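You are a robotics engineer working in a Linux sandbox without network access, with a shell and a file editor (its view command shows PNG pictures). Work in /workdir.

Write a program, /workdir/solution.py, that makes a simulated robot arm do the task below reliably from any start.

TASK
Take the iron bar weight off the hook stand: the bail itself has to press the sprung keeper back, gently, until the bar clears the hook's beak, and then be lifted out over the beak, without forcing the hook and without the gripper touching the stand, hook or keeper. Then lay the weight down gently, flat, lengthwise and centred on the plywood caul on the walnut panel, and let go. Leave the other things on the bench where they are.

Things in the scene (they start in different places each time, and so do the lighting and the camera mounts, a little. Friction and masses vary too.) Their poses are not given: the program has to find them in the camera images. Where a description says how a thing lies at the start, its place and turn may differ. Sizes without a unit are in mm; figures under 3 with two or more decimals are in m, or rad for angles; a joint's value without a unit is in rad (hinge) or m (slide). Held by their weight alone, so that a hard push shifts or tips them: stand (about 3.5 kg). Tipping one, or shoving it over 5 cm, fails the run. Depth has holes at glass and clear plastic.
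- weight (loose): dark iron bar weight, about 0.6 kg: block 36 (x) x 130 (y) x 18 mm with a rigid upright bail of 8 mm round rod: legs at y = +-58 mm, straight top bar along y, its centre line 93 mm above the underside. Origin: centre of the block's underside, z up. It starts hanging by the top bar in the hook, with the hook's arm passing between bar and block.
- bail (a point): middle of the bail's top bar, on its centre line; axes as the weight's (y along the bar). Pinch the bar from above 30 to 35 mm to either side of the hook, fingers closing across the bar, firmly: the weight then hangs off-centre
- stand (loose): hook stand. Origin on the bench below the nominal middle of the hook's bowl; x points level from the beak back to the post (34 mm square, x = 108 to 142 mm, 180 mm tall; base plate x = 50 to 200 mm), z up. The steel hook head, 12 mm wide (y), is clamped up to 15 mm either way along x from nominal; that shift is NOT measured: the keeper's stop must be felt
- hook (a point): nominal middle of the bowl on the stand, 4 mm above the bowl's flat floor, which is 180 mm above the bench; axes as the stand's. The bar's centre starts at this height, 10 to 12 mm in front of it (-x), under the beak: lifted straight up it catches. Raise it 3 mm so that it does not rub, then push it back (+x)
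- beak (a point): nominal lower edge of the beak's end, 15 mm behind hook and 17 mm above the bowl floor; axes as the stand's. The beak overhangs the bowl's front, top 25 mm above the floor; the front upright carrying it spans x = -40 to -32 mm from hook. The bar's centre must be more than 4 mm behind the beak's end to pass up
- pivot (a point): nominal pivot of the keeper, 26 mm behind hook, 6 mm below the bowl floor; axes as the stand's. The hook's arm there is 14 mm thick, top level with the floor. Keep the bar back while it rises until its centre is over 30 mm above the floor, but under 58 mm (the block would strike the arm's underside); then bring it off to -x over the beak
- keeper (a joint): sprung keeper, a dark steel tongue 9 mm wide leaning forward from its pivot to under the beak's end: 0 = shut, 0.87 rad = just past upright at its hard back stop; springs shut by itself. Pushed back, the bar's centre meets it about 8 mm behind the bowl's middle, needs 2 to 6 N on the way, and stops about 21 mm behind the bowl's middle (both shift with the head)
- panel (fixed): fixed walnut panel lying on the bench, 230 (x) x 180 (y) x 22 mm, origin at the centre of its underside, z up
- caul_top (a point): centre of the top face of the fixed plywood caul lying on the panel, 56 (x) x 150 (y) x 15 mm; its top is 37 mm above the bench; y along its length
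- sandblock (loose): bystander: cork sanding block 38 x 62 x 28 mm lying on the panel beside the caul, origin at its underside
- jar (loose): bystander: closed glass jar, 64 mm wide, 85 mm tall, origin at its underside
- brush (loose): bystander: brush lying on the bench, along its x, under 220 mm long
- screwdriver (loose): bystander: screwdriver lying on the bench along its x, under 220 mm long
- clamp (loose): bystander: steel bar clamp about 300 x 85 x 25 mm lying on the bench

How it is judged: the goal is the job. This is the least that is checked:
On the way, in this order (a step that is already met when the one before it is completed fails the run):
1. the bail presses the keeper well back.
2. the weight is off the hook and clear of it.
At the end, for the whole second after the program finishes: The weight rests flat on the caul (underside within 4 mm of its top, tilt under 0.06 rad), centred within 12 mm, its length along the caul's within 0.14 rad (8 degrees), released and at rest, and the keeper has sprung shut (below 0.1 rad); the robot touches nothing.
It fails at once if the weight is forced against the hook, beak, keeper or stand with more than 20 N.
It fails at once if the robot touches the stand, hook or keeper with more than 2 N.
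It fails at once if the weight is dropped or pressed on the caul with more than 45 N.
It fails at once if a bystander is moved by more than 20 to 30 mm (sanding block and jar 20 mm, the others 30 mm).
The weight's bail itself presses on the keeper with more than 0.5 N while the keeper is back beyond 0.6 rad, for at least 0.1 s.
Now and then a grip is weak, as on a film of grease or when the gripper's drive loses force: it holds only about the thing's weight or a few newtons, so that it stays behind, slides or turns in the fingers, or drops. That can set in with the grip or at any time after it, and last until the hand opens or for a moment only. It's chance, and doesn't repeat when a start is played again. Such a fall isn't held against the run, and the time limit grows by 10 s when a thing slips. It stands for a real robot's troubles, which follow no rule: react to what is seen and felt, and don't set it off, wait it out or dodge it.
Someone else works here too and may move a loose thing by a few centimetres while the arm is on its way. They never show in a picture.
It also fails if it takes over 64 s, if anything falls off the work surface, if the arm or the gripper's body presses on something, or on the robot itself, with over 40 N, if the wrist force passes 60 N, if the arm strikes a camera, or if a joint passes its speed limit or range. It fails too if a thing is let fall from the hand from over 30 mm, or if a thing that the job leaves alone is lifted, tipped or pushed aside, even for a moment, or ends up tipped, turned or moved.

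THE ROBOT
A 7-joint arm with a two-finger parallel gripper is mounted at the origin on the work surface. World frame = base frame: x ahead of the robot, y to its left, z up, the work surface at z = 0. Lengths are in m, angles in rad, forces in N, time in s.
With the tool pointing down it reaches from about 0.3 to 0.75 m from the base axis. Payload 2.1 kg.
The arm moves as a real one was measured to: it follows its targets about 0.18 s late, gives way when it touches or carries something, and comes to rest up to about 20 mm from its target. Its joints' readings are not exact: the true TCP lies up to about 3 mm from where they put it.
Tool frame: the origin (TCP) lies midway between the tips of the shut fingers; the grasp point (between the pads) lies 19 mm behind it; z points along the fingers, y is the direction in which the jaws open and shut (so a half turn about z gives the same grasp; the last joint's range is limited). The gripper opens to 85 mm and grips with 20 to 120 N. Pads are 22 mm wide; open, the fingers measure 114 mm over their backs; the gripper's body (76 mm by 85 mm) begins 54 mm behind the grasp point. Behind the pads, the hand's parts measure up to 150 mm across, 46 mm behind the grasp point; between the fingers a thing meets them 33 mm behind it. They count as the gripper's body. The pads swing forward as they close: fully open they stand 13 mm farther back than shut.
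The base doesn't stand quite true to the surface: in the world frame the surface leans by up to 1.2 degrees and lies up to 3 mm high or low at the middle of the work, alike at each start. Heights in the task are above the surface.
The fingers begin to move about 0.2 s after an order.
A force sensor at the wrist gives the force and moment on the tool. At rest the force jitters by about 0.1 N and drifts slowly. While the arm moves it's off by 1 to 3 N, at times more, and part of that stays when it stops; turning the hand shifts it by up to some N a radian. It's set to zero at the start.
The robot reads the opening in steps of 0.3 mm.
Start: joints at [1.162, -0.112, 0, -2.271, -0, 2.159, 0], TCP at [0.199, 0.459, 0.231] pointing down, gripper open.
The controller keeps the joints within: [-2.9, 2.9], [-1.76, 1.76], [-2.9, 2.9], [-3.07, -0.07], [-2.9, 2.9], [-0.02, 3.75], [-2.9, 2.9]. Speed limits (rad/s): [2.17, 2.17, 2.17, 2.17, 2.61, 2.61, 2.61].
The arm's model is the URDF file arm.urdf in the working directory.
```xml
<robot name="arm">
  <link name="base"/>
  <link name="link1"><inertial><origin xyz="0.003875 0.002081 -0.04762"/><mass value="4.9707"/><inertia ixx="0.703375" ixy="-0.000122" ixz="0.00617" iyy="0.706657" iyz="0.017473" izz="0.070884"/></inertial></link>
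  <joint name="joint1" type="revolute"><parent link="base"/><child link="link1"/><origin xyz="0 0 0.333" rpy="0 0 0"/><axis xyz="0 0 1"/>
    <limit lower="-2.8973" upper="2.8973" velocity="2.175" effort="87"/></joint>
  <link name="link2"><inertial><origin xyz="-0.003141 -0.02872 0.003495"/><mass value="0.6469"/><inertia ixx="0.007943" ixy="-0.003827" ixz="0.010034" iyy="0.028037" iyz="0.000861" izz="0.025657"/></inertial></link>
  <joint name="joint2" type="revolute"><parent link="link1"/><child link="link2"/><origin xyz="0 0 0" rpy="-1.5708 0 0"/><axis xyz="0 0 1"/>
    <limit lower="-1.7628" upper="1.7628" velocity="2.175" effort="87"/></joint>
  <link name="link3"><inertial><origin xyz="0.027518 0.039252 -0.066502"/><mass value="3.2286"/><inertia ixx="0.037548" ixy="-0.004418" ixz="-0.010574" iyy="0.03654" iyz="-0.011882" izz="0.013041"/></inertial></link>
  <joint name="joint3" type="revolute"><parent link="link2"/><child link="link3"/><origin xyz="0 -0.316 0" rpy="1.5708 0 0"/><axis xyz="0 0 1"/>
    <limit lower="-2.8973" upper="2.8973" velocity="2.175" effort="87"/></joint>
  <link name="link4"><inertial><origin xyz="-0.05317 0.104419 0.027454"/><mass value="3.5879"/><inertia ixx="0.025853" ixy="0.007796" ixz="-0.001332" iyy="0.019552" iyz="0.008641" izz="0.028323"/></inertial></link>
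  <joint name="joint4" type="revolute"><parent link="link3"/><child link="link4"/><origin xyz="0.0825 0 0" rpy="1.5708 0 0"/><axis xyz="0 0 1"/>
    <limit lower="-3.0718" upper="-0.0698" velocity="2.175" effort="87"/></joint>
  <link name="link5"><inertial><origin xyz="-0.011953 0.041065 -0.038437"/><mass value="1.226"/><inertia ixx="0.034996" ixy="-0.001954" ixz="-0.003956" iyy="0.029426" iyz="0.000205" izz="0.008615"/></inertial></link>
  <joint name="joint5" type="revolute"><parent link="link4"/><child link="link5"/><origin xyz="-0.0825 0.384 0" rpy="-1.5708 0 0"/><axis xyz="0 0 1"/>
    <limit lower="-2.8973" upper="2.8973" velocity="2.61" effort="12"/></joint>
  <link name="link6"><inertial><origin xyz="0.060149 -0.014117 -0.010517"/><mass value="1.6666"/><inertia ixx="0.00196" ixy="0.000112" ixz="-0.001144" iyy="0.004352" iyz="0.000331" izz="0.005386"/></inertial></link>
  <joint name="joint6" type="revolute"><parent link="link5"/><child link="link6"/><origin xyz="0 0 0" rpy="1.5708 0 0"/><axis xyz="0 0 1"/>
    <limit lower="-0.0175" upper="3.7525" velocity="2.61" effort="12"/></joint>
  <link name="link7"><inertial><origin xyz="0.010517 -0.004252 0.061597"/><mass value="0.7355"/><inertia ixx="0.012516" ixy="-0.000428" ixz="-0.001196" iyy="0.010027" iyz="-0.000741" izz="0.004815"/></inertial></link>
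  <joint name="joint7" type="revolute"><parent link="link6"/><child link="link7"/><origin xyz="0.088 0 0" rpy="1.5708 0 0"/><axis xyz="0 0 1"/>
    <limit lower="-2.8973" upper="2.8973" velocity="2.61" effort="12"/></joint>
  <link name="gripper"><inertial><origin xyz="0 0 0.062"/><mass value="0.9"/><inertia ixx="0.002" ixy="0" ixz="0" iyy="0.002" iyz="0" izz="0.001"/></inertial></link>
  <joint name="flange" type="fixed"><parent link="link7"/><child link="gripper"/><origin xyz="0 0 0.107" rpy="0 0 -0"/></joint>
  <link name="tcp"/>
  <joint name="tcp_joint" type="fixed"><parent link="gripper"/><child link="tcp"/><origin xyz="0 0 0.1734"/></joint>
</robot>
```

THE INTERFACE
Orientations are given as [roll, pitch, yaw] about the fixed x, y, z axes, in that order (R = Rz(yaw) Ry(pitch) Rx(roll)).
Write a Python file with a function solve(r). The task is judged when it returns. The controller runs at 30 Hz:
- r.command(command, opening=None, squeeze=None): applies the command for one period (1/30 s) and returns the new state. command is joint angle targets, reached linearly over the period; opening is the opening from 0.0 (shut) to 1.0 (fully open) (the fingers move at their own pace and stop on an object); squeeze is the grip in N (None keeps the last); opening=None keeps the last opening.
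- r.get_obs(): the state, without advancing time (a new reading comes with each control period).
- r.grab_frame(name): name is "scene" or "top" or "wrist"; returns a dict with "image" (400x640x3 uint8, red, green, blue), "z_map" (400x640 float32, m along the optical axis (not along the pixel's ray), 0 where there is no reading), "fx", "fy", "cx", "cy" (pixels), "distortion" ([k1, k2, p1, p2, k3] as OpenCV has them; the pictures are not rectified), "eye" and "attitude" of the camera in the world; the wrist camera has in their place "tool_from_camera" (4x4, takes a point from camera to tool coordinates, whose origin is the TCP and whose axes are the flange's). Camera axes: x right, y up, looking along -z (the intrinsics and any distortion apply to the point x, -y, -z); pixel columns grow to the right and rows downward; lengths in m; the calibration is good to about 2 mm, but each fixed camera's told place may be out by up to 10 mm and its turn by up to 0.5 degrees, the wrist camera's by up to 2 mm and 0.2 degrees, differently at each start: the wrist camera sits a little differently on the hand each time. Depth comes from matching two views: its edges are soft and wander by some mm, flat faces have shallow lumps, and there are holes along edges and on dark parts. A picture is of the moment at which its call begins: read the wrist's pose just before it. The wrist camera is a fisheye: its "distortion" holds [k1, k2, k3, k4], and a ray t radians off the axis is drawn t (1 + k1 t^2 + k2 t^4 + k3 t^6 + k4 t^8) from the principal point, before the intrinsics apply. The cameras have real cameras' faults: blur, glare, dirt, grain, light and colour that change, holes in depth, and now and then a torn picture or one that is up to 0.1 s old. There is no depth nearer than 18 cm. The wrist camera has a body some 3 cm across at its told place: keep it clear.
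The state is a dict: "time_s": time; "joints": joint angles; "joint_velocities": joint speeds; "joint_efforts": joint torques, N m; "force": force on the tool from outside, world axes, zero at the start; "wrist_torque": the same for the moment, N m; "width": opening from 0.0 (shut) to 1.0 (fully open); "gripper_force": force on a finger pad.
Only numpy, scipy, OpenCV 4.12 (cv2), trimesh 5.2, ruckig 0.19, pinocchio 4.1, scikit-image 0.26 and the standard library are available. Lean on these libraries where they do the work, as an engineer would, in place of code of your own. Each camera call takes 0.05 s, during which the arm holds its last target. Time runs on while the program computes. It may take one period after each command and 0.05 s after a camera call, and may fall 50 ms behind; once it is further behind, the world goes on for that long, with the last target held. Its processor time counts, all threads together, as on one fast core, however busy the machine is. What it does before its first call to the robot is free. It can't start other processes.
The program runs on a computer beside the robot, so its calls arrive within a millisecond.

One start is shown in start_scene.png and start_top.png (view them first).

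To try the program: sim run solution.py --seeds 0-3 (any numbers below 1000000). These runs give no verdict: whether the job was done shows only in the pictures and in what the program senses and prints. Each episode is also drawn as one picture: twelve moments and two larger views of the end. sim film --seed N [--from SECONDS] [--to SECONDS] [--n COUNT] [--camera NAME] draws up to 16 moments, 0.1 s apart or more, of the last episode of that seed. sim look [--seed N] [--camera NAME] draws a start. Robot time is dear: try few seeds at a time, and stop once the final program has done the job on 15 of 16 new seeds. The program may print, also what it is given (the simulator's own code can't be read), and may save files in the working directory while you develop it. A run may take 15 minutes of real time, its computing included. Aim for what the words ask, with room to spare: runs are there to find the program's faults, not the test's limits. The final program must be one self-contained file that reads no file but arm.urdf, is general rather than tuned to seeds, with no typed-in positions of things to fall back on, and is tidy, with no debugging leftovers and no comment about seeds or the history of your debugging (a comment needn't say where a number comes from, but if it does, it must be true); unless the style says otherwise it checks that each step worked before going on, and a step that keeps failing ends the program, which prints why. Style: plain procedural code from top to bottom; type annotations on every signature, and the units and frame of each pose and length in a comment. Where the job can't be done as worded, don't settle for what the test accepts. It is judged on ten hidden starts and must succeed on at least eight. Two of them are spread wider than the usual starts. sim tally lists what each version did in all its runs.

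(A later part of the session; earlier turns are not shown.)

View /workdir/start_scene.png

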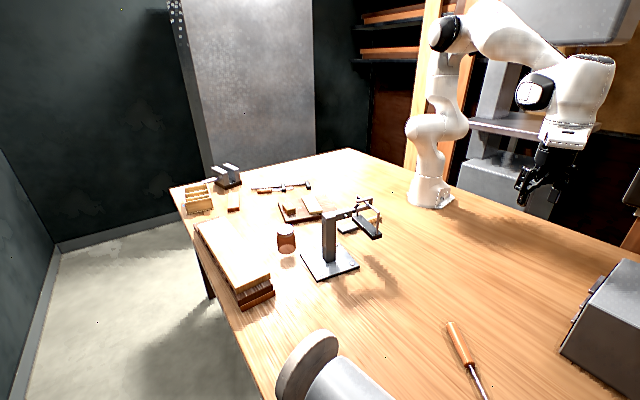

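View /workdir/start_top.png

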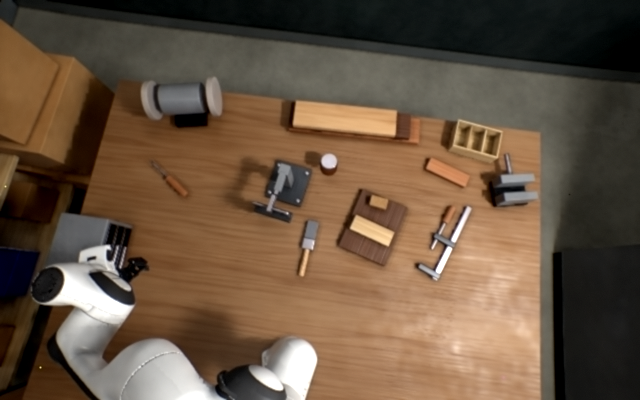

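```text
DBG survey [0.4484 0.2662 0.0011] 0.9325448850771373 [ 0.4779 -0.1279 -0.0005] 0.9371673831917449
DBG survey [ 0.555  -0.1452 -0.0073] 0.9389066164783393 [ 0.5665  0.2094 -0.0035] 0.905639987325837
DBG survey [0.4783 0.1657 0.0036] 0.9444814565735142 [ 0.57   -0.2131  0.0032] 0.903254749762136
DBG hook [0.4779 0.1573 0.1779] -0.7397 0.94 [0.0531 0.0117] [0.0701 0.0314] 0.0005984517594147224
DBG hook [0.4778 0.1573 0.1779] -0.7397 0.95 [0.0534 0.0118] [0.0701 0.0316] 0.0006123619065932533
DBG hook [0.4769 0.1574 0.1778] -0.7427 0.97 [0.0537 0.0124] [0.07   0.0317] 0.0007290181475322965
DBG survey [ 0.585  -0.27    0.0061] 0.9225360403648076 [0.4026 0.2698 0.0029] 0.9430136590909062
DBG hook [ 0.579  -0.2698  0.1787] 0.048 0.98 [0.0531 0.0117] [0.0697 0.0299] 0.0007666430951572715
DBG hook [ 0.5791 -0.2699  0.1787] 0.0477 0.97 [0.0531 0.0118] [0.0695 0.0306] 0.0008211164277142538
DBG hook [ 0.5779 -0.2704  0.1782] 0.0434 0.97 [0.0542 0.0123] [0.0696 0.0303] 0.0008632636747586104
DBG survey [ 0.3101  0.6656 -0.011 ] 0.888319118620391 [ 0.4872 -0.2801 -0.0124] 0.9395529608939905
DBG survey [ 0.5783 -0.3056 -0.0083] 0.9316793868681035 [ 0.5163  0.3668 -0.0068] 0.906520909467421
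seed 2: ran (36.39 s, 0.46 s of it while the program computed)
  peaks (forces smoothed over 0.04 s; joint_speed as a share of its limit): {'wrist_N': 53.31, 'joint_speed': 0.54}
  printed:
    0.00 tag 26886
    0.00 DBG survey [0.4822 0.1624 0.0035] 0.9424133990542983 [ 0.569  -0.218   0.0029] 0.9172756357386549
    3.55 DBG caul [ 0.5608 -0.222   0.0348] 0.9934208621589639 [0.0551 0.1475]
    6.00 DBG hook [0.478  0.1572 0.178 ] -0.7423 0.98 [0.0529 0.012 ] [0.0701 0.0314] 0.0006269869725548182
    6.00 DBG bar [0.0072 0.1194] 2692 [-0.0164 -0.002   0.0038] [0.0143 0.0093 0.0164] [-0.0158 -0.0023  0.0043]
    7.45 DBG hook [0.4776 0.1574 0.178 ] -0.7418 0.99 [0.0533 0.0117] [0.0699 0.0316] 0.0005912825866328126
    7.45 DBG bar [0.0073 0.1203] 2767 [-0.0163 -0.0016  0.0038] [0.0139 0.0076 0.0182] [-0.0155 -0.0023  0.0042]
    7.45 descend
    10.57 close
    11.90 [-16.3  -0.3   3.8] [-16.3  -0.7   4.1] [-0.3  0.   1.4] [-0.03  0.12 -0.02] 4.2 108
    11.93 [-16.3  -0.3   3.8] [-16.3  -0.7   4.4] [-0.3  0.2  1.3] [-0.04  0.13 -0.02] 4.2 108
    11.97 [-16.3  -0.4   3.8] [-16.3  -0.7   4.7] [-0.2  0.6  1.2] [ 0.08  0.08 -0.02] 4.2 108
    12.00 [-16.3  -0.4   3.9] [-16.3  -0.6   4.9] [0.1 1.  0.7] [ 0.19  0.03 -0.01] 4.2 108
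    12.03 [-16.3  -0.4   4.1] [-16.3  -0.6   5.2] [0.3 1.1 0.1] [ 0.27 -0.   -0.01] 4.2 108
    12.07 [-16.3  -0.5   4.2] [-16.3  -0.6   5.5] [ 0.4  1.1 -0.7] [ 0.29 -0.04 -0.01] 4.2 108
    12.10 [-16.4  -0.6   4.3] [-16.3  -0.6   5.7] [ 0.5  1.1 -1.3] [ 0.3  -0.08 -0.  ] 4.2 108
    12.13 [-16.4  -0.7   4.4] [-16.2  -0.6   6. ] [ 0.5  1.1 -2.1] [ 0.29 -0.09  0.  ] 4.2 107
    12.17 [-16.5  -0.9   4.4] [-16.2  -0.6   6.3] [ 0.3  1.2 -2.7] [ 0.27 -0.09  0.01] 4.2 107
    12.20 [-16.7  -1.1   4.5] [-16.2  -0.6   6.5] [ 0.4  0.9 -2.9] [ 0.26 -0.08  0.  ] 4.2 107
    12.23 [-16.8  -1.3   4.6] [-16.2  -0.6   6.8] [ 0.7  0.8 -3.2] [ 0.25 -0.07  0.01] 4.2 107
    12.27 [-16.9  -1.6   4.7] [-16.2  -0.6   7.1] [ 0.7  0.6 -3.6] [ 0.25 -0.07  0.  ] 4.2 107
    12.30 [-16.9  -1.7   4.8] [-16.2  -0.6   7.3] [ 0.5  0.5 -4.1] [ 0.24 -0.06  0.  ] 4.2 107
    12.33 [-17.   -1.9   4.9] [-16.2  -0.6   7.6] [ 0.4  0.5 -4.8] [ 0.24 -0.06  0.01] 4.2 107
    12.37 [-17.1  -2.    5.1] [-16.2  -0.6   7.9] [ 0.1  0.3 -5.5] [ 0.25 -0.04  0.01] 4.2 107
    12.40 [-17.1  -2.1   5.2] [-16.2  -0.6   7.9] [ 0.1  0.3 -5.9] [ 0.25 -0.03  0.  ] 4.2 107
    12.43 [-17.1  -2.2   5.3] [-16.2  -0.6   7.9] [ 0.1  0.1 -6.3] [ 0.25 -0.02 -0.  ] 4.2 107
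    12.47 [-17.1  -2.1   5.5] [-16.2  -0.6   7.9] [ 0.2 -0.  -6.4] [ 0.26 -0.02 -0.  ] 4.2 107
    12.50 [-17.1  -2.1   5.7] [-16.2  -0.6   7.9] [ 0.3 -0.2 -6.7] [ 0.24 -0.    0.  ] 4.2 107
    12.53 [-17.1  -2.    5.9] [-16.2  -0.6   7.9] [ 0.3 -0.  -6.9] [ 0.26 -0.02 -0.  ] 4.2 107
    12.57 [-17.   -2.    6.1] [-16.2  -0.6   7.9] [ 0.3  0.1 -7. ] [ 0.25 -0.03 -0.01] 4.2 107
    12.60 [-17.   -1.9   6.3] [-16.2  -0.6   7.9] [ 0.2 -0.1 -7. ] [ 0.25 -0.02 -0.01] 4.2 107
    12.63 [-17.   -1.8   6.5] [-16.2  -0.6   7.9] [ 0.3 -0.1 -6.8] [ 0.25 -0.03 -0.01] 4.2 107
    12.67 [-17.   -1.8   6.7] [-16.2  -0.6   7.9] [ 0.2 -0.1 -6.7] [ 0.26 -0.03 -0.01] 4.2 107
    12.70 [-16.9  -1.8   6.8] [-16.2  -0.6   7.9] [ 0.3 -0.1 -6.4] [ 0.25 -0.03 -0.01] 4.2 107
    12.73 [-16.9  -1.7   6.9] [-16.2  -0.6   7.9] [ 0.2 -0.1 -6.5] [ 0.24 -0.02 -0.  ] 4.2 107
    12.77 [-16.9  -1.7   6.9] [-16.2  -0.6   7.9] [ 0.2  0.1 -6.6] [ 0.25 -0.04  0.01] 4.2 107
    12.80 [-16.9  -1.7   6.9] [-16.2  -0.6   7.9] [ 0.1  0.3 -6.6] [ 0.26 -0.03 -0.  ] 4.2 107
    12.83 [-16.9  -1.7   6.9] [-16.2  -0.6   7.9] [ 0.   0.3 -6.6] [ 0.24 -0.02 -0.01] 4.2 107
    12.87 [-16.9  -1.7   6.9] [-16.2  -0.6   7.9] [-0.1  0.3 -6.5] [ 0.24 -0.03 -0.01] 4.2 107
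    12.87 push
    12.90 [-16.9  -1.6   7. ] [-15.7  -0.6   7.9] [-0.1  0.2 -6.6] [ 0.24 -0.02 -0.  ] 4.2 107
    12.93 [-16.9  -1.6   7. ] [-15.2  -0.6   7.9] [-0.  -0.  -6.7] [ 0.23 -0.02 -0.  ] 4.2 107
    12.97 [-16.8  -1.5   7.1] [-14.7  -0.6   7.9] [ 0.1 -0.  -6.7] [ 0.22 -0.01 -0.01] 4.2 107
    13.00 [-16.7  -1.4   7.2] [-14.2  -0.6   7.9] [ 0.2 -0.  -6.8] [ 0.23 -0.01 -0.  ] 4.2 107
    13.03 [-16.5  -1.3   7.4] [-13.7  -0.6   7.9] [ 0.1  0.1 -6.8] [ 0.22 -0.01  0.  ] 4.2 107
    13.07 [-16.3  -1.1   7.6] [-13.2  -0.6   7.9] [ 0.   0.2 -7. ] [0.24 0.01 0.  ] 4.2 107
    13.10 [-16.   -1.    7.9] [-12.7  -0.6   7.9] [-0.1  0.4 -6.7] [ 0.24  0.01 -0.01] 4.2 107
    13.13 [-15.6  -0.9   8.2] [-12.2  -0.6   7.9] [-0.2  0.4 -6.7] [ 0.25  0.02 -0.01] 4.2 107
    13.17 [-15.2  -0.8   8.4] [-11.7  -0.6   7.9] [-0.1  0.4 -6.5] [ 0.25  0.01 -0.  ] 4.2 107
    13.20 [-14.7  -0.8   8.6] [-11.2  -0.6   7.9] [ 0.   0.3 -6.6] [0.24 0.01 0.  ] 4.2 107
    13.23 [-14.1  -0.8   8.8] [-10.7  -0.6   7.9] [-0.1  0.4 -6.6] [0.25 0.   0.  ] 4.2 107
    13.27 [-13.5  -0.9   9. ] [-10.2  -0.6   7.9] [-0.3  0.7 -6.7] [ 0.27 -0.01 -0.  ] 4.2 107
    13.30 [-12.9  -1.    9.2] [-9.7 -0.6  7.9] [-0.6  0.6 -6.5] [ 0.25 -0.   -0.01] 4.2 107
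    13.33 [-12.2  -1.2   9.2] [-9.2 -0.6  7.9] [-0.4  0.4 -6.6] [ 0.24 -0.01 -0.01] 4.2 107
    13.37 [-11.6  -1.4   9.3] [-8.7 -0.6  7.9] [-0.2  0.3 -6.7] [ 0.24 -0.02 -0.01] 4.2 107
    13.40 [-10.9  -1.7   9.3] [-8.2 -0.6  7.9] [ 0.   0.2 -6.6] [ 0.23 -0.02 -0.01] 4.2 107
    13.43 [-10.3  -1.9   9.3] [-7.7 -0.6  7.9] [-0.1  0.1 -6.7] [ 0.22 -0.03 -0.01] 4.2 107
    13.47 [-9.7 -2.   9.2] [-7.2 -0.6  7.9] [-0.1  0.1 -6.5] [ 0.21 -0.04 -0.01] 4.2 107
    13.50 [-9.2 -2.1  9.1] [-6.7 -0.6  7.9] [ 0.1  0.  -6.5] [ 0.2  -0.04 -0.01] 4.2 107
    13.53 [-8.6 -2.1  8.9] [-6.2 -0.6  7.9] [-0.1  0.1 -6.7] [ 0.2  -0.04 -0.  ] 4.2 107
    13.57 [-8.1 -1.9  8.7] [-5.7 -0.6  7.9] [-0.3  0.  -6.6] [ 0.21 -0.04  0.  ] 4.2 107
    13.60 [-7.7 -1.8  8.5] [-5.2 -0.6  7.9] [-0.1 -0.3 -6.6] [ 0.22 -0.04  0.  ] 4.2 107
    13.63 [-7.3 -1.6  8.2] [-4.7 -0.6  7.9] [ 0.1 -0.1 -6.5] [ 0.23 -0.03 -0.  ] 4.2 107
    13.67 [-6.9 -1.4  8. ] [-4.2 -0.6  7.9] [ 0.1 -0.  -6.5] [ 0.24 -0.03 -0.  ] 4.2 107
    13.70 [-6.6 -1.2  7.7] [-3.7 -0.6  7.9] [ 0.1 -0.1 -6.7] [ 0.23 -0.02 -0.  ] 4.2 107
    13.73 [-6.2 -0.9  7.6] [-3.2 -0.6  7.9] [-0.   0.1 -6.7] [ 0.24 -0.01 -0.01] 4.2 107
    13.77 [-5.7 -0.7  7.4] [-2.7 -0.6  7.9] [-0.1  0.2 -7. ] [ 0.23 -0.   -0.01] 4.2 107
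    13.80 [-5.3 -0.5  7.3] [-2.2 -0.6  7.9] [-0.1  0.1 -6.9] [0.24 0.   0.  ] 4.2 107
    13.83 [-4.7 -0.3  7.3] [-1.7 -0.6  7.9] [-0.   0.1 -6.7] [ 0.25 -0.   -0.  ] 4.2 107
    13.87 [-4.2 -0.2  7.4] [-1.2 -0.6  7.9] [ 0.   0.2 -6.9] [ 0.26 -0.01 -0.  ] 4.2 107
    13.90 [-3.5 -0.1  7.4] [-0.7 -0.6  7.9] [ 0.   0.4 -6.7] [ 0.25 -0.01 -0.  ] 4.2 107
    13.93 [-2.9 -0.1  7.6] [-0.2 -0.6  7.9] [ 0.1  0.5 -6.8] [ 0.26 -0.01  0.01] 4.2 107
    13.97 [-2.3 -0.1  7.7] [ 0.3 -0.6  7.9] [-0.   0.4 -6.5] [ 0.25 -0.01 -0.01] 4.2 107
    14.00 [-1.6 -0.2  7.9] [ 0.8 -0.6  7.9] [ 0.   0.1 -6.6] [ 0.25 -0.01 -0.  ] 4.2 107
    14.03 [-1.  -0.3  8.1] [ 1.3 -0.6  7.9] [ 0.1  0.  -6.8] [ 0.24 -0.02 -0.  ] 4.2 107
    14.07 [-0.4 -0.5  8.2] [ 1.8 -0.6  7.9] [ 0.3  0.2 -6.6] [ 0.24 -0.01  0.  ] 4.2 107
    14.10 [ 0.2 -0.6  8.4] [ 2.3 -0.6  7.9] [ 0.4  0.3 -6.6] [ 0.22 -0.02 -0.01] 4.2 107
    14.13 [ 0.7 -0.7  8.4] [ 2.8 -0.6  7.9] [ 0.3  0.4 -6.4] [ 0.23 -0.04 -0.  ] 4.2 107
    14.17 [ 1.2 -0.8  8.5] [ 3.3 -0.6  7.9] [ 0.4  0.4 -6.3] [ 0.24 -0.04 -0.  ] 4.2 107
    14.20 [ 1.7 -0.9  8.4] [ 3.8 -0.6  7.9] [ 0.3  0.2 -6.4] [ 0.23 -0.04 -0.  ] 4.2 107
    14.23 [ 2.  -1.   8.4] [ 4.3 -0.6  7.9] [ 0.1  0.1 -6.5] [ 0.22 -0.03 -0.  ] 4.2 107
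    14.27 [ 2.4 -1.1  8.3] [ 4.8 -0.6  7.9] [-0.2  0.2 -6.5] [ 0.21 -0.03  0.  ] 4.2 107
    14.30 [ 2.7 -1.1  8.1] [ 5.3 -0.6  7.9] [-0.1  0.4 -6.6] [ 0.21 -0.01  0.01] 4.2 107
    14.33 [ 3.1 -1.1  8. ] [ 5.8 -0.6  7.9] [-0.2  0.5 -6.6] [ 0.22 -0.02  0.01] 4.2 107
    14.37 [ 3.5 -1.   7.9] [ 6.3 -0.6  7.9] [-0.1  0.4 -6.8] [0.22 0.   0.01] 4.2 107
    14.40 [ 3.9 -0.9  7.8] [ 6.8 -0.6  7.9] [ 0.1  0.3 -6.9] [ 0.23 -0.02  0.01] 4.2 107
    14.43 [ 4.3 -0.8  7.7] [ 7.3 -0.6  7.9] [-0.2  0.1 -7.1] [ 0.24  0.06 -0.  ] 4.2 107
    14.47 [ 4.5 -0.8  7.5] [ 7.8 -0.6  7.9] [-0.7  0.1 -7.1] [ 0.26  0.12 -0.02] 4.2 107
    14.50 [ 4.7 -0.7  7.3] [ 8.3 -0.6  7.9] [-0.7  0.1 -7.2] [ 0.27  0.15 -0.02] 4.2 107
    14.53 [ 5.  -0.6  7.1] [ 8.8 -0.6  7.9] [-1.   0.  -7.5] [ 0.27  0.19 -0.03] 4.2 107
    14.57 [ 5.2 -0.6  6.9] [ 9.3 -0.6  7.9] [-1.2  0.2 -7.4] [ 0.27  0.24 -0.03] 4.2 107
    14.60 [ 5.5 -0.6  6.8] [ 9.8 -0.6  7.9] [-1.4  0.2 -7.4] [ 0.27  0.27 -0.05] 4.2 107
    14.63 [ 5.8 -0.6  6.6] [10.3 -0.6  7.9] [-1.5  0.2 -7.3] [ 0.27  0.28 -0.04] 4.2 107
    14.67 [ 6.2 -0.5  6.5] [10.8 -0.6  7.9] [-1.5  0.7 -7.2] [ 0.28  0.3  -0.05] 4.2 107
    14.70 [ 6.6 -0.5  6.4] [11.3 -0.6  7.9] [-1.5  0.6 -7.3] [ 0.29  0.32 -0.05] 4.2 107
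    14.73 [ 7.  -0.5  6.4] [11.8 -0.6  7.9] [-1.7  0.4 -7.3] [ 0.29  0.38 -0.05] 4.2 107
    14.77 [ 7.6 -0.5  6.4] [12.3 -0.6  7.9] [-1.8  0.4 -7.4] [ 0.29  0.38 -0.05] 4.2 107
    14.80 [ 8.2 -0.4  6.5] [12.8 -0.6  7.9] [-1.9  0.2 -7.6] [ 0.28  0.39 -0.05] 4.2 107
    14.83 [ 8.8 -0.5  6.7] [13.3 -0.6  7.9] [-2.   0.2 -7.7] [ 0.29  0.42 -0.05] 4.2 107
    14.87 [ 9.5 -0.5  6.9] [13.8 -0.6  7.9] [-1.9  0.3 -7.8] [ 0.3   0.44 -0.06] 4.2 107
    14.90 [10.2 -0.5  7.1] [14.3 -0.6  7.9] [-2.   0.3 -7.6] [ 0.3   0.46 -0.06] 4.2 107
    14.93 [10.8 -0.6  7.4] [14.4 -0.6  7.9] [-2.3  0.3 -7.7] [ 0.31  0.5  -0.07] 4.2 107
    14.97 [11.4 -0.6  7.7] [14.6 -0.6  7.9] [-2.4 -0.  -7.5] [ 0.31  0.53 -0.07] 4.2 107
    15.00 [12.  -0.7  7.9] [14.8 -0.6  7.9] [-2.5  0.  -7.4] [ 0.28  0.57 -0.09] 4.2 107
    15.03 [12.5 -0.7  8.1] [14.9 -0.6  7.9] [-2.4 -0.1 -7.2] [ 0.28  0.58 -0.09] 4.2 107
    15.07 [12.9 -0.7  8.3] [15.1 -0.6  7.9] [-2.5  0.  -7. ] [ 0.3   0.59 -0.09] 4.2 107
    15.10 [13.1 -0.8  8.3] [15.3 -0.6  7.9] [-3.   0.2 -7. ] [ 0.32  0.61 -0.09] 4.2 107
    15.13 [13.3 -0.8  8.3] [15.4 -0.6  7.9] [-2.9  0.3 -6.9] [ 0.32  0.63 -0.1 ] 4.2 107
    15.17 [13.4 -0.9  8.2] [15.6 -0.6  7.9] [-3.   0.3 -7.1] [ 0.31  0.64 -0.1 ] 4.2 107
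    15.20 [13.5 -0.9  8.1] [15.8 -0.6  7.9] [-3.   0.5 -7.2] [ 0.31  0.66 -0.09] 4.2 107
    15.23 [13.5 -0.9  8. ] [15.9 -0.6  7.9] [-3.   0.3 -7.1] [ 0.29  0.68 -0.09] 4.2 107
    15.27 [13.6 -0.9  7.8] [16.1 -0.6  7.9] [-3.1  0.2 -7.2] [ 0.28  0.7  -0.1 ] 4.2 107
    15.30 [13.7 -0.9  7.7] [16.3 -0.6  7.9] [-3.2  0.2 -7.2] [ 0.27  0.71 -0.1 ] 4.2 107
    15.33 [13.9 -0.9  7.5] [16.4 -0.6  7.9] [-3.4  0.2 -7.1] [ 0.26  0.73 -0.1 ] 4.2 107
    15.37 [14.1 -0.9  7.4] [16.6 -0.6  7.9] [-3.5  0.3 -7.1] [ 0.25  0.75 -0.1 ] 4.2 107
    15.40 [14.3 -0.8  7.3] [16.8 -0.6  7.9] [-3.5  0.2 -7. ] [ 0.25  0.78 -0.11] 4.2 107
    15.43 [14.6 -0.8  7.2] [16.9 -0.6  7.9] [-3.4  0.1 -7. ] [ 0.24  0.79 -0.11] 4.2 107
    15.47 [14.9 -0.8  7.2] [17.1 -0.6  7.9] [-3.5  0.  -7. ] [ 0.23  0.81 -0.11] 4.2 107
    15.50 [15.2 -0.7  7.2] [17.3 -0.6  7.9] [-3.7  0.1 -7. ] [ 0.22  0.83 -0.11] 4.2 107
    15.53 [15.5 -0.7  7.3] [17.4 -0.6  7.9] [-3.7 -0.1 -7.1] [ 0.2   0.85 -0.12] 4.2 107
    15.57 [15.8 -0.6  7.4] [17.6 -0.6  7.9] [-3.9  0.  -6.9] [ 0.19  0.86 -0.13] 4.2 107
    15.60 [16.  -0.6  7.5] [17.8 -0.6  7.9] [-3.9 -0.3 -6.9] [ 0.16  0.89 -0.13] 4.2 107
    15.63 [16.3 -0.6  7.6] [17.9 -0.6  7.9] [-4.  -0.2 -6.9] [ 0.15  0.9  -0.12] 4.2 107
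    15.67 [16.5 -0.6  7.7] [18.1 -0.6  7.9] [-3.8  0.1 -7. ] [ 0.17  0.9  -0.12] 4.2 107
    15.70 [16.7 -0.6  7.8] [18.3 -0.6  7.9] [-3.8  0.1 -7. ] [ 0.18  0.9  -0.13] 4.2 107
    15.73 [16.9 -0.7  7.9] [18.4 -0.6  7.9] [-3.7  0.2 -7. ] [ 0.21  0.91 -0.14] 4.2 107
    15.77 [17.  -0.7  7.9] [18.6 -0.6  7.9] [-3.9  0.3 -7. ] [ 0.22  0.91 -0.13] 4.2 107
    15.80 [17.2 -0.7  8. ] [18.8 -0.6  7.9] [-3.9  0.2 -7. ] [ 0.21  0.92 -0.12] 4.2 107
    15.83 [17.3 -0.6  8. ] [18.9 -0.6  7.9] [-3.9  0.1 -7. ] [ 0.19  0.94 -0.13] 4.2 107
    15.87 [17.4 -0.6  8. ] [19.1 -0.6  7.9] [-4.2  0.  -6.9] [ 0.18  0.96 -0.13] 4.2 107
    15.90 [17.5 -0.6  8. ] [19.3 -0.6  7.9] [-4.2  0.1 -6.9] [ 0.15  0.99 -0.14] 4.2 107
    15.93 [17.7 -0.6  8. ] [19.4 -0.6  7.9] [-4.3  0.  -6.6] [ 0.12  1.01 -0.14] 4.2 107
    15.97 [17.8 -0.6  8. ] [19.6 -0.6  7.9] [-4.1 -0.2 -6.7] [ 0.1   1.03 -0.13] 4.2 107
    16.00 [18.  -0.6  8. ] [19.8 -0.6  7.9] [-4.3 -0.3 -6.7] [ 0.11  1.04 -0.14] 4.2 107
    16.03 [18.1 -0.6  8.1] [19.9 -0.6  7.9] [-4.2 -0.4 -6.5] [ 0.11  1.05 -0.15] 4.2 107
    16.07 [18.3 -0.6  8.1] [20.1 -0.6  7.9] [-4.4 -0.2 -6.5] [ 0.11  1.07 -0.15] 4.2 107
    16.10 [18.5 -0.6  8.2] [20.3 -0.6  7.9] [-4.6 -0.3 -6.4] [ 0.11  1.07 -0.15] 4.2 107
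    16.13 [18.7 -0.6  8.2] [20.4 -0.6  7.9] [-4.6 -0.3 -6.5] [ 0.11  1.08 -0.15] 4.2 107
    16.17 [18.9 -0.6  8.3] [20.6 -0.6  7.9] [-4.6 -0.3 -6.5] [ 0.13  1.1  -0.16] 4.2 107
    16.20 [19.1 -0.7  8.3] [20.8 -0.6  7.9] [-4.6 -0.3 -6.4] [ 0.13  1.11 -0.15] 4.2 107
    16.23 [19.3 -0.7  8.3] [20.9 -0.6  7.9] [-4.4 -0.2 -6.3] [ 0.12  1.12 -0.15] 4.2 107
    16.27 [19.5 -0.6  8.4] [21.1 -0.6  7.9] [-4.4 -0.2 -6.3] [ 0.11  1.14 -0.17] 4.2 108
    16.30 [19.7 -0.6  8.4] [21.3 -0.6  7.9] [-4.5 -0.3 -6.1] [ 0.07  1.15 -0.16] 4.2 108
    16.33 [19.9 -0.6  8.3] [21.4 -0.6  7.9] [-4.6 -0.2 -5.8] [ 0.06  1.16 -0.16] 4.2 108
    16.37 [20.1 -0.6  8.3] [21.6 -0.6  7.9] [-4.6 -0.3 -5.7] [ 0.07  1.18 -0.16] 4.2 108
    16.40 [20.2 -0.6  8.3] [21.8 -0.6  7.9] [-4.6 -0.2 -5.8] [ 0.09  1.2  -0.16] 4.2 108
    16.43 [20.4 -0.6  8.4] [21.9 -0.6  7.9] [-4.6 -0.2 -5.8] [ 0.11  1.19 -0.17] 4.2 108
    16.47 [20.5 -0.6  8.4] [22.1 -0.6  7.9] [-4.6 -0.4 -5.9] [ 0.1   1.2  -0.17] 4.2 108
    16.50 [20.6 -0.6  8.4] [22.3 -0.6  7.9] [-4.6 -0.3 -5.9] [ 0.1   1.21 -0.16] 4.2 108
    16.53 [20.7 -0.6  8.4] [22.4 -0.6  7.9] [-4.7 -0.3 -5.8] [ 0.09  1.23 -0.17] 4.2 108
    16.57 [20.9 -0.6  8.4] [22.6 -0.6  7.9] [-4.7 -0.3 -5.7] [ 0.08  1.24 -0.17] 4.2 108
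    16.60 [21.  -0.6  8.4] [22.8 -0.6  7.9] [-4.8 -0.4 -5.6] [ 0.06  1.26 -0.18] 4.2 108
    16.63 [21.2 -0.6  8.4] [22.9 -0.6  7.9] [-5.2 -0.4 -5.5] [ 0.06  1.28 -0.19] 4.2 108
< truncated lines 169-280 >
    20.40 [41.4 -1.   7.7] [41.8 -0.6  7.9] [-7.3 -0.2 -5.1] [ 0.07  1.87 -0.27] 4.2 108
    20.43 [41.4 -1.   7.7] [41.9 -0.6  7.9] [-7.3 -0.3 -5.2] [ 0.07  1.87 -0.26] 4.2 108
    20.47 [41.4 -1.   7.7] [42.1 -0.6  7.9] [-7.4 -0.3 -5.4] [ 0.06  1.86 -0.26] 4.2 108
    20.50 [41.4 -1.   7.7] [42.3 -0.6  7.9] [-7.4 -0.3 -5.4] [ 0.06  1.87 -0.26] 4.2 108
    20.53 [41.4 -1.   7.7] [42.4 -0.6  7.9] [-7.4 -0.3 -5.4] [ 0.05  1.88 -0.26] 4.2 108
    20.57 [41.4 -1.   7.7] [42.6 -0.6  7.9] [-7.5 -0.5 -5.5] [ 0.03  1.92 -0.27] 4.2 108
    20.60 [41.4 -1.   7.7] [42.8 -0.6  7.9] [-7.7 -0.5 -5.4] [ 0.    1.98 -0.27] 4.2 108
    20.63 [41.5 -1.   7.7] [42.9 -0.6  7.9] [-8.2 -0.6 -5.1] [-0.02  2.04 -0.28] 4.2 108
    20.67 [41.5 -1.   7.6] [43.1 -0.6  7.9] [-8.2 -0.7 -5. ] [-0.05  2.09 -0.28] 4.2 108
    20.70 [41.5 -1.   7.6] [43.3 -0.6  7.9] [-8.5 -0.8 -4.9] [-0.1   2.15 -0.28] 4.2 108
    20.73 [41.5 -1.   7.6] [43.4 -0.6  7.9] [-8.8 -1.  -5. ] [-0.13  2.22 -0.3 ] 4.2 108
    20.77 [41.6 -1.   7.6] [43.6 -0.6  7.9] [-8.6 -0.8 -5. ] [-0.11  2.18 -0.3 ] 4.2 108
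    20.80 [41.7 -0.9  7.6] [43.8 -0.6  7.9] [-8.5 -0.8 -4.9] [-0.09  2.16 -0.29] 4.2 108
    20.83 [42.  -0.9  7.7] [43.9 -0.6  7.9] [-8.5 -0.8 -5.1] [-0.05  2.16 -0.29] 4.2 108
    20.87 [42.3 -0.8  7.7] [44.1 -0.6  7.9] [-8.2 -0.9 -5.2] [-0.01  2.13 -0.29] 4.2 108
    20.90 [42.8 -0.6  7.7] [44.3 -0.6  7.9] [-8.2 -1.1 -5.2] [ 0.03  2.12 -0.29] 4.2 108
    20.93 [43.2 -0.5  7.7] [44.4 -0.6  7.9] [-8.  -0.6 -5.2] [ 0.05  2.09 -0.29] 4.2 108
    20.97 [43.8 -0.4  7.7] [44.6 -0.6  7.9] [-7.7 -0.5 -5.1] [ 0.06  2.07 -0.29] 4.2 108
    21.00 [44.3 -0.3  7.7] [44.8 -0.6  7.9] [-7.8 -0.3 -5.1] [ 0.06  2.04 -0.28] 4.2 108
    21.03 [44.8 -0.2  7.7] [44.9 -0.6  7.9] [-7.9 -0.1 -5.1] [ 0.07  1.99 -0.28] 4.2 108
    21.07 [45.2 -0.1  7.7] [45.1 -0.6  7.9] [-7.7  0.  -5.1] [ 0.08  1.95 -0.27] 4.2 108
    21.10 [45.5 -0.1  7.7] [45.3 -0.6  7.9] [-7.5  0.2 -5.4] [ 0.1   1.9  -0.27] 4.2 108
    21.13 [45.7 -0.1  7.8] [45.4 -0.6  7.9] [-7.3  0.1 -5.6] [ 0.17  1.84 -0.25] 4.2 108
    21.17 [45.7 -0.1  7.8] [45.6 -0.6  7.9] [-7.3  0.3 -5.5] [ 0.24  1.85 -0.26] 4.2 108
    21.20 [45.7 -0.1  7.8] [45.8 -0.6  7.9] [-7.5  0.5 -5.9] [ 0.3   1.9  -0.26] 4.2 108
    21.20 rise
    21.27 [45.7 -0.1  7.8] [45.2 -0.6  8.4] [-7.7  0.6 -5.9] [ 0.33  1.94 -0.29] 4.2 108
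    21.30 [45.7 -0.1  7.8] [45.2 -0.6  8.9] [-7.9  0.7 -5.9] [ 0.33  1.95 -0.27] 4.2 108
    21.33 [45.7 -0.1  7.8] [45.1 -0.6  9.5] [-7.7  0.6 -5.8] [ 0.32  1.93 -0.26] 4.2 108
    21.37 [45.7 -0.1  7.8] [45.  -0.6 10. ] [-7.8  0.4 -6. ] [ 0.28  1.94 -0.27] 4.2 108
    21.40 [45.8 -0.1  7.8] [45.  -0.6 10.5] [-7.7  0.3 -6.1] [ 0.23  1.96 -0.27] 4.2 108
    21.43 [45.8 -0.1  7.9] [44.9 -0.6 11.1] [-7.7  0.3 -6.3] [ 0.23  1.95 -0.28] 4.2 108
    21.47 [45.8 -0.1  7.9] [44.9 -0.6 11.6] [-7.7  0.2 -6.6] [ 0.25  1.94 -0.27] 4.2 108
    21.50 [45.8 -0.1  8. ] [44.8 -0.6 12.1] [-7.6  0.5 -6.9] [ 0.27  1.92 -0.27] 4.2 108
    21.53 [45.7 -0.1  8.1] [44.8 -0.6 12.7] [-7.5  0.5 -7.1] [ 0.29  1.9  -0.27] 4.2 108
    21.57 [45.8 -0.1  8.2] [44.8 -0.6 13.2] [-7.4  0.4 -7.4] [ 0.3   1.87 -0.26] 4.2 108
    21.60 [45.8 -0.1  8.4] [44.8 -0.6 13.7] [-7.5  0.2 -7.4] [ 0.29  1.86 -0.25] 4.2 108
    21.63 [45.8 -0.1  8.6] [44.7 -0.6 14.3] [-7.6  0.2 -7.5] [ 0.29  1.86 -0.25] 4.2 108
    21.67 [45.8 -0.1  9. ] [44.7 -0.6 14.8] [-7.6  0.1 -7.3] [ 0.27  1.86 -0.25] 4.2 108
    21.70 [45.9 -0.1  9.4] [44.6 -0.6 15.3] [-7.3 -0.1 -7.2] [ 0.26  1.83 -0.26] 4.2 108
    21.73 [45.9 -0.1 10. ] [44.6 -0.6 15.9] [-7.1  0.1 -7.3] [ 0.26  1.78 -0.25] 4.2 108
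    21.77 [45.9  0.  10.7] [44.6 -0.6 16.4] [-6.7 -0.  -7.4] [ 0.26  1.73 -0.25] 4.2 108
    21.80 [46.   0.1 11.5] [44.6 -0.6 16.9] [-6.4 -0.1 -7.7] [ 0.26  1.67 -0.23] 4.2 108
    21.83 [46.   0.2 12.4] [44.6 -0.6 17.5] [-5.6 -0.  -7.8] [ 0.26  1.6  -0.23] 4.2 108
    21.87 [46.1  0.2 13.4] [44.6 -0.6 18. ] [-5.3 -0.1 -7.6] [ 0.26  1.54 -0.22] 4.2 108
    21.90 [46.2  0.3 14.5] [44.6 -0.6 18.5] [-5.1 -0.2 -7.2] [ 0.27  1.49 -0.21] 4.2 108
    21.93 [46.3  0.4 15.6] [44.6 -0.6 19.1] [-5.  -0.1 -7.3] [ 0.27  1.45 -0.21] 4.2 108
    21.97 [46.4  0.3 16.8] [44.6 -0.6 19.6] [-5.  -0.3 -7.1] [ 0.29  1.4  -0.2 ] 4.2 108
    22.00 [46.4  0.2 17.9] [44.6 -0.6 20.1] [-4.7  0.1 -7.2] [ 0.29  1.35 -0.19] 4.2 108
    22.03 [46.5  0.  18.9] [44.6 -0.6 20.7] [-4.5  0.2 -6.9] [ 0.28  1.31 -0.17] 4.2 108
    22.07 [46.6 -0.1 20. ] [44.6 -0.6 21.2] [-4.2  0.2 -6.5] [ 0.26  1.24 -0.16] 4.2 108
    22.10 [46.7 -0.2 21. ] [44.6 -0.6 21.7] [-3.8  0.  -6.2] [ 0.21  1.1  -0.14] 4.2 108
    22.13 [47.2 -0.3 22. ] [44.6 -0.6 22.3] [-3.3 -0.2 -5.5] [ 0.16  0.91 -0.11] 4.2 108
    22.17 [47.9 -0.3 23.1] [44.6 -0.6 22.8] [-2.9 -0.4 -4.9] [ 0.12  0.77 -0.11] 4.2 108
    22.20 [48.8 -0.2 24.2] [44.6 -0.6 23.3] [-2.5 -0.3 -3.9] [ 0.1   0.66 -0.09] 4.2 108
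    22.23 [49.8 -0.1 25.3] [44.6 -0.6 23.9] [-1.  -0.5 -4.9] [ 0.09  0.29 -0.05] 4.2 108
    22.27 [50.9 -0.1 26. ] [44.6 -0.6 24.4] [-0.1 -0.1 -5.4] [ 0.23  0.07 -0.03] 4.2 108
    22.30 [51.5 -0.3 26.4] [44.6 -0.6 24.9] [ 0.4  0.5 -5.7] [ 0.33 -0.06 -0.01] 4.2 108
    22.33 [51.8 -0.4 26.5] [44.6 -0.6 25.5] [ 0.5  0.4 -5.8] [ 0.27 -0.05 -0.01] 4.2 108
    22.37 [51.9 -0.5 26.4] [44.6 -0.6 26. ] [ 0.5  0.1 -6.1] [ 0.18 -0.03 -0.01] 4.2 108
    22.40 [51.9 -0.6 26.4] [44.6 -0.6 26.5] [ 0.2  0.  -6.3] [ 0.17 -0.   -0.01] 4.2 108
    22.43 [51.8 -0.7 26.3] [44.6 -0.6 27.1] [ 0.1  0.  -6.4] [ 0.22  0.   -0.01] 4.2 108
    22.47 [51.6 -0.8 26.3] [44.6 -0.6 27.6] [ 0.2  0.2 -6.7] [ 0.25 -0.01 -0.01] 4.2 108
    22.50 [51.5 -1.  26.2] [44.6 -0.6 28.1] [ 0.2  0.  -6.7] [ 0.24 -0.03 -0.02] 4.2 108
    22.53 [51.1 -1.2 26.1] [44.6 -0.6 28.7] [ 0.3 -0.  -6.8] [ 0.22 -0.04 -0.01] 4.2 108
    22.57 [50.7 -1.4 26. ] [44.6 -0.6 29.2] [ 0.4 -0.  -6.8] [ 0.22 -0.03 -0.  ] 4.2 108
    22.60 [50.1 -1.7 26. ] [44.6 -0.6 29.7] [ 0.6 -0.2 -6.8] [ 0.23 -0.03 -0.  ] 4.2 108
    22.63 [49.5 -2.  26. ] [44.6 -0.6 30.3] [ 0.4 -0.  -6.7] [ 0.23 -0.02 -0.  ] 4.2 108
    22.67 [48.7 -2.2 26.1] [44.6 -0.6 30.8] [ 0.2 -0.1 -6.9] [ 0.21 -0.   -0.01] 4.2 108
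    22.70 [48.1 -2.3 26.3] [44.6 -0.6 31.3] [-0.  -0.1 -6.7] [ 0.21  0.01 -0.  ] 4.2 108
    22.73 [47.5 -2.3 26.8] [44.6 -0.6 31.9] [-0.2 -0.1 -6.7] [ 0.21  0.03 -0.  ] 4.2 108
    22.77 [47.  -2.2 27.5] [44.6 -0.6 32.4] [-0.3 -0.4 -6.8] [ 0.21  0.04 -0.01] 4.2 108
    22.80 [46.6 -2.  28.3] [44.6 -0.6 32.9] [-0.3 -0.5 -6.8] [ 0.22  0.05 -0.  ] 4.2 108
    22.83 [46.5 -1.7 29.3] [44.6 -0.6 33.5] [-0.6 -0.4 -7. ] [ 0.23  0.04 -0.  ] 4.2 108
    22.87 [46.4 -1.4 30.3] [44.6 -0.6 34. ] [-0.4 -0.2 -6.9] [0.24 0.04 0.  ] 4.2 108
    22.90 [46.4 -1.1 31.4] [44.6 -0.6 34.5] [-0.2 -0.3 -6.7] [0.26 0.04 0.  ] 4.2 108
    22.93 [46.5 -0.8 32.6] [44.6 -0.6 35.1] [-0.  -0.1 -6.8] [0.27 0.02 0.  ] 4.2 108
    22.97 [46.6 -0.6 33.6] [44.6 -0.6 35.6] [-0.1 -0.2 -6.9] [0.27 0.01 0.  ] 4.2 108
    23.00 [46.7 -0.6 34.6] [44.6 -0.6 36.1] [-0.1 -0.4 -6.5] [ 0.27 -0.01 -0.  ] 4.2 108
    23.03 [46.7 -0.6 35.4] [44.6 -0.6 36.7] [-0.1 -0.2 -6.5] [ 0.28 -0.01  0.  ] 4.2 108
    23.07 [46.6 -0.7 36.2] [44.6 -0.6 37.2] [-0.2  0.1 -6.6] [ 0.26 -0.01  0.  ] 4.2 108
    23.10 [46.6 -0.8 36.7] [44.6 -0.6 37.7] [-0.1  0.1 -6.4] [ 0.26 -0.02 -0.  ] 4.2 108
    23.13 [46.4 -1.  37.2] [44.6 -0.6 38.3] [-0.2 -0.1 -6.2] [ 0.25 -0.    0.  ] 4.2 108
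    23.17 [46.3 -1.3 37.5] [44.6 -0.6 38.8] [ 0.1 -0.  -6.2] [ 0.24 -0.    0.  ] 4.2 108
    23.20 [46.1 -1.5 37.8] [44.6 -0.6 39.3] [-0.   0.2 -6.2] [ 0.25  0.01 -0.  ] 4.2 108
    23.23 [46.  -1.7 37.9] [44.6 -0.6 39.9] [ 0.1  0.2 -6.3] [ 0.24  0.   -0.01] 4.2 108
    23.27 [45.9 -1.9 38.1] [44.6 -0.6 40.4] [ 0.1  0.2 -6.5] [ 0.22  0.01 -0.01] 4.2 108
    23.30 [45.9 -2.  38.2] [44.6 -0.6 40.9] [-0.   0.1 -6.5] [ 0.22  0.02 -0.  ] 4.2 108
    23.33 [45.9 -2.  38.4] [44.6 -0.6 41.5] [-0.   0.2 -6.5] [0.22 0.02 0.  ] 4.2 108
    23.37 [45.9 -1.9 38.6] [44.6 -0.6 42. ] [-0.2  0.3 -6.3] [ 0.22  0.01 -0.01] 4.2 108
    23.40 [45.9 -1.8 38.9] [44.6 -0.6 42.5] [-0.3  0.4 -6.5] [ 0.22 -0.01 -0.01] 4.2 108
    23.43 [45.9 -1.6 39.3] [44.6 -0.6 43.1] [-0.1  0.3 -6.7] [ 0.22 -0.02 -0.01] 4.2 108
    23.47 [45.9 -1.4 39.8] [44.6 -0.6 43.6] [-0.   0.2 -6.7] [ 0.24 -0.01 -0.01] 4.2 108
    23.50 [45.9 -1.2 40.3] [44.6 -0.6 44.1] [-0.1 -0.  -6.4] [ 0.24 -0.01 -0.01] 4.2 108
    23.53 [45.8 -0.9 41. ] [44.6 -0.6 44.7] [ 0.1  0.1 -6.6] [ 0.24 -0.01 -0.  ] 4.2 108
    23.57 [45.8 -0.7 41.7] [44.6 -0.6 45.2] [ 0.4  0.2 -6.5] [ 0.25 -0.02 -0.  ] 4.2 108
    25.28 [-63.9  -0.5  45.3] [-65.4  -0.6  45.2] [ 0.3 -0.  -6.7] [ 0.2  -0.09 -0.01] 4.2 108
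    27.37 [ 308.4 -219.1   42.5] [ 316.6 -222.3   42.7] [-4.   0.8 -5.6] [0.28 0.84 0.08] 4.2 108
    30.00 [ 312.1 -224.2  -47.2] [ 315.7 -223.1  -40.3] [ 0.6 -2.1 -8.9] [-0.27 -0.09 -0.01] 4.2 125
    30.28 [-0.8  0.8 11.6 -1.6  0.4  3.6] [0.1 0.7 0.7]
    30.32 [-0.9  0.8 11.5 -1.4  0.6  3.5] [0.3 0.4 0.3]
    30.35 [-0.9  0.8 11.3 -1.1  0.9  3.3] [0.3 0.  0. ]
    30.38 [-1.1  0.9 11.  -0.9  1.4  3.2] [ 0.5 -0.2 -0.2]
    30.42 [-1.2  0.9 10.5 -0.6  2.1  3.2] [ 0.7 -0.1 -0.2]
    30.45 [-1.3  0.9 10.1 -0.5  2.6  3.1] [ 0.7 -0.3 -0.1]
    30.48 [-1.5  0.9  9.7 -0.3  3.2  2.9] [ 0.5 -0.4  0. ]
    30.52 [-1.6  0.8  9.2 -0.   3.8  2.8] [ 0.5 -0.3 -0.1]
    30.55 [-1.7  0.7  8.7  0.1  4.   2.5] [0.4 0.2 0.2]
    30.58 [-1.7  0.7  8.3  0.2  4.1  2.3] [ 0.7  0.  -0.1]
    30.62 [-1.6  0.6  8.   0.2  4.   2.2] [ 0.5 -0.3 -0.7]
    30.65 [-1.5  0.5  7.7  0.2  3.7  2.1] [ 0.1 -0.1 -0.1]
    30.68 [-1.4  0.5  7.4  0.1  3.5  2.1] [ 0.  -0.4 -0.5]
    30.72 [-1.3  0.5  7.2 -0.   3.2  2.1] [-0.2 -0.3 -0. ]
    30.75 [-1.2  0.4  7.  -0.1  2.9  2.1] [ 0.1 -0.5 -0.6]
    30.78 [-1.1  0.4  6.9 -0.2  2.6  2.1] [ 0.  -0.2 -0.3]
    30.82 [-1.   0.4  6.8 -0.2  2.4  2.1] [ 0.1 -0.1  0.1]
    30.85 [-0.9  0.4  6.8 -0.3  2.1  2. ] [ 0.2 -0.3 -0.6]
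    30.88 [-0.9  0.3  6.7 -0.2  1.9  1.9] [ 0.3 -0.2 -0.5]
    30.92 [-0.8  0.3  6.6 -0.2  1.7  1.8] [ 0.2  0.  -0. ]
    30.95 [-0.7  0.3  6.5 -0.2  1.4  1.7] [ 0.2 -0.3 -0.3]
    30.98 [-0.6  0.3  6.4 -0.2  1.1  1.6] [ 0.1 -0.5 -0.6]
    31.02 [-0.5  0.3  6.2 -0.3  0.9  1.6] [ 0.1 -0.2 -0.1]
    31.05 [-0.4  0.3  6.  -0.4  0.6  1.6] [0.1 0.  0.1]
    31.08 [-0.3  0.2  5.7 -0.5  0.3  1.6] [ 0.2 -0.2 -0.3]
    31.12 [-0.2  0.2  5.4 -0.6 -0.   1.6] [ 0.4 -0.5 -0.6]
    31.15 [-0.1  0.1  5.  -0.7 -0.3  1.6] [ 0.3 -0.  -0.3]
    31.18 [ 0.   0.1  4.6 -0.7 -0.5  1.5] [-0.  -0.1  0. ]
    31.22 [ 0.2  0.1  4.1 -0.8 -0.7  1.4] [ 0.1 -0.3 -0.3]
    31.25 [ 0.3  0.   3.7 -0.8 -0.8  1.3] [ 0.3 -0.7 -0.8]
    31.28 [ 0.3  0.   3.2 -0.9 -0.9  1.3] [ 0.3 -0.5 -0.8]
    31.32 [ 0.4 -0.   2.7 -0.9 -1.   1.3] [ 0.2 -0.5 -0.1]
    31.35 [ 0.5 -0.   2.2 -0.9 -1.1  1.3] [ 0.1 -0.7 -0.3]
    31.38 [ 0.5 -0.1  1.8 -0.9 -1.1  1.3] [ 0.3 -0.9 -0.8]
    31.42 [ 0.6 -0.1  1.4 -0.9 -1.1  1.2] [ 0.1 -0.7 -0.6]
    31.45 [ 0.6 -0.2  1.  -0.9 -1.   1.1] [ 0.2 -0.3 -0.2]
    31.48 [ 0.6 -0.2  0.7 -0.9 -1.   1.1] [ 0.2 -0.3 -0.5]
    31.52 [ 0.6 -0.3  0.4 -0.8 -0.9  1. ] [ 0.4 -0.6 -1.1]
    31.55 [ 0.5 -0.3  0.2 -0.8 -0.8  0.9] [ 0.2 -0.6 -1.3]
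    31.58 [ 0.5 -0.4 -0.  -0.8 -0.8  0.8] [ 0.  -0.4 -0.7]
    31.62 [ 0.5 -0.4 -0.2 -0.8 -0.7  0.8] [-0.  -0.4 -0.4]
    31.65 [ 0.6 -0.4 -0.4 -0.8 -0.8  0.8] [ 0.4 -0.7 -0.8]
    31.68 [ 0.6 -0.4 -0.5 -0.8 -0.8  0.8] [ 0.4 -0.8 -1. ]
    31.72 [ 0.6 -0.4 -0.7 -0.8 -0.8  0.8] [ 0.2 -0.4 -0.6]
    31.75 [ 0.6 -0.4 -0.9 -0.8 -0.9  0.8] [ 0.4 -0.6 -0.2]
    31.78 [ 0.6 -0.4 -1.1 -0.9 -0.9  0.8] [ 0.3 -0.7 -0.5]
    31.82 [ 0.5 -0.4 -1.4 -0.9 -1.   0.8] [ 0.5 -1.  -0.9]
    31.85 [ 0.5 -0.3 -1.8 -0.9 -1.   0.8] [ 0.5 -0.4 -0.5]
    31.88 [ 0.4 -0.3 -2.2 -0.9 -1.   0.8] [ 0.4 -0.3 -0.4]
    31.92 [ 0.4 -0.3 -2.6 -0.9 -1.   0.8] [ 0.4 -0.6 -1. ]
    31.95 [ 0.3 -0.3 -3.  -0.8 -0.9  0.8] [ 0.2 -0.7 -1.2]
    31.98 [ 0.3 -0.3 -3.5 -0.8 -0.7  0.8] [ 0.1 -0.3 -0.7]
    32.02 [ 0.2 -0.3 -4.  -0.7 -0.5  0.8] [-0.  -0.3 -0.6]
    32.05 [ 0.3 -0.2 -4.4 -0.6 -0.5  0.7] [ 0.2 -0.  -0.7]
    32.08 [ 0.4 -0.3 -4.6 -0.6 -1.   0.6] [ 0.6 -0.2  0.1]
    32.12 [ 0.6 -0.3 -4.6 -0.8 -1.5  0.6] [ 0.3 -0.3  0.1]
    32.15 [ 0.6 -0.3 -4.6 -0.8 -1.5  0.5] [ 0.3 -0.4 -0.1]
    32.18 [ 0.6 -0.3 -4.6 -0.8 -1.6  0.6] [0.2 0.  0.4]
    32.22 [ 0.6 -0.3 -4.6 -0.8 -1.7  0.6] [ 0.4 -0.2  0.2]
    32.25 [ 0.6 -0.3 -4.7 -0.9 -1.8  0.6] [ 0.3 -0.   0.8]
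    32.28 [ 0.7 -0.4 -4.7 -0.9 -2.   0.6] [0.3 0.2 1.3]
    32.32 [ 0.8 -0.4 -4.7 -1.  -2.2  0.6] [0.4 0.2 1.4]
    32.35 [ 0.8 -0.4 -4.7 -1.1 -2.4  0.6] [0.3 0.3 1.9]
    32.38 [ 0.9 -0.4 -4.7 -1.2 -2.7  0.6] [0.2 0.5 2.3]
    32.42 [ 0.9 -0.4 -4.8 -1.2 -2.9  0.5] [0.3 0.6 2.7]
    32.45 [ 1.  -0.5 -4.8 -1.4 -3.2  0.5] [0.3 0.7 3.2]
    32.48 [ 1.  -0.5 -4.8 -1.5 -3.6  0.4] [0.3 0.6 3.7]
    32.52 [ 1.1 -0.5 -4.9 -1.6 -4.1  0.4] [0.3 0.8 4.2]
    32.55 [ 1.2 -0.5 -4.9 -1.8 -4.6  0.4] [0.3 0.8 4.4]
    32.58 [ 1.3 -0.6 -4.9 -1.9 -5.1  0.3] [0.2 0.8 4.9]
    32.62 [ 1.4 -0.6 -5.  -1.9 -5.6  0.2] [0.3 0.9 5.6]
    32.65 [ 1.6 -0.6 -5.  -2.  -6.   0.2] [0.1 0.8 5.9]
    32.68 [ 1.7 -0.6 -5.  -2.1 -6.4  0.1] [0.3 0.7 6.3]
    32.72 [ 1.8 -0.7 -5.1 -2.3 -6.9  0.1] [0.4 0.9 6.7] 0.04999999999999999
    32.75 [ 1.9 -0.7 -5.1 -2.4 -7.3  0.2] [0.5 0.9 7.4] 0.04999999999999999
    32.78 [ 2.  -0.7 -5.2 -2.4 -7.3  0.2] [0.8 0.9 7.7] 0.04999999999999999
    32.82 [ 1.9 -0.7 -5.2 -2.3 -7.2  0.1] [0.7 1.1 9. ] 0.04999999999999999
    32.85 [ 2.1 -0.7 -5.3 -2.5 -7.7  0.2] [ 0.7  1.2 10.1] 0.04999999999999999
    32.88 [ 2.4 -0.8 -5.4 -2.7 -8.6  0.2] [ 0.5  1.3 10.8] 0.04999999999999999
    32.92 [ 2.4 -0.8 -5.6 -2.8 -8.9  0.2] [ 0.9  0.8 10. ] 0.09285714285714285
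    32.95 [ 2.6 -0.8 -6.1 -2.9 -9.1  0.2] [0.9 0.8 9.4] 0.15
    32.98 [ 2.3 -0.7 -7.  -2.5 -7.9  0.2] [0.5 1.2 8.8] 0.20714285714285716
    33.02 [ 2.  -0.6 -7.9 -2.  -6.4  0.3] [0.3 1.3 8.4] 0.2642857142857143
    33.05 [ 1.7 -0.5 -8.6 -1.6 -5.3  0.3] [0.2 1.4 7.9] 0.32499999999999996
    33.08 [ 1.6 -0.5 -8.9 -1.5 -4.8  0.3] [0.2 1.2 7.7] 0.3821428571428571
    33.12 [ 1.6 -0.5 -8.9 -1.5 -4.9  0.3] [0.5 1.2 8. ] 0.4392857142857143
    33.15 [ 1.6 -0.5 -8.8 -1.5 -5.   0.3] [0.5 1.1 8.2] 0.4892857142857142
    33.18 [ 1.7 -0.5 -8.7 -1.6 -5.2  0.3] [0.4 1.3 8.1] 0.49999999999999994
    33.22 [ 1.7 -0.5 -8.6 -1.6 -5.3  0.3] [0.3 1.3 8. ] 0.49999999999999994
    33.25 [ 1.7 -0.5 -8.5 -1.7 -5.5  0.3] [0.4 1.1 7.9] 0.49999999999999994
    33.28 [ 1.8 -0.5 -8.3 -1.8 -5.8  0.3] [0.5 1.3 7.8] 0.49999999999999994
    33.32 [ 1.9 -0.6 -8.  -1.9 -6.2  0.3] [0.4 1.5 7.7] 0.49999999999999994
    33.35 [ 2.  -0.6 -7.7 -2.1 -6.7  0.3] [0.7 1.4 7.9] 0.49999999999999994
    33.38 [ 2.1 -0.7 -7.4 -2.3 -7.3  0.3] [0.5 1.4 7.8] 0.49999999999999994
    33.42 [ 2.3 -0.7 -7.  -2.5 -7.8  0.3] [0.6 1.3 7.9] 0.49999999999999994
    33.45 [ 2.4 -0.8 -6.6 -2.7 -8.5  0.3] [0.7 1.2 8. ] 0.49999999999999994
    33.48 [ 2.6 -0.8 -6.2 -2.9 -9.1  0.3] [0.7 1.3 8.2] 0.49999999999999994
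    34.98 3774 [ 0.0041 -0.006   0.093 ] [-0.0006 -0.0009 -0.0034]
    34.98 end
seed 2 drawn, picture: /workdir/pics/film_9_2.png
1 run
```

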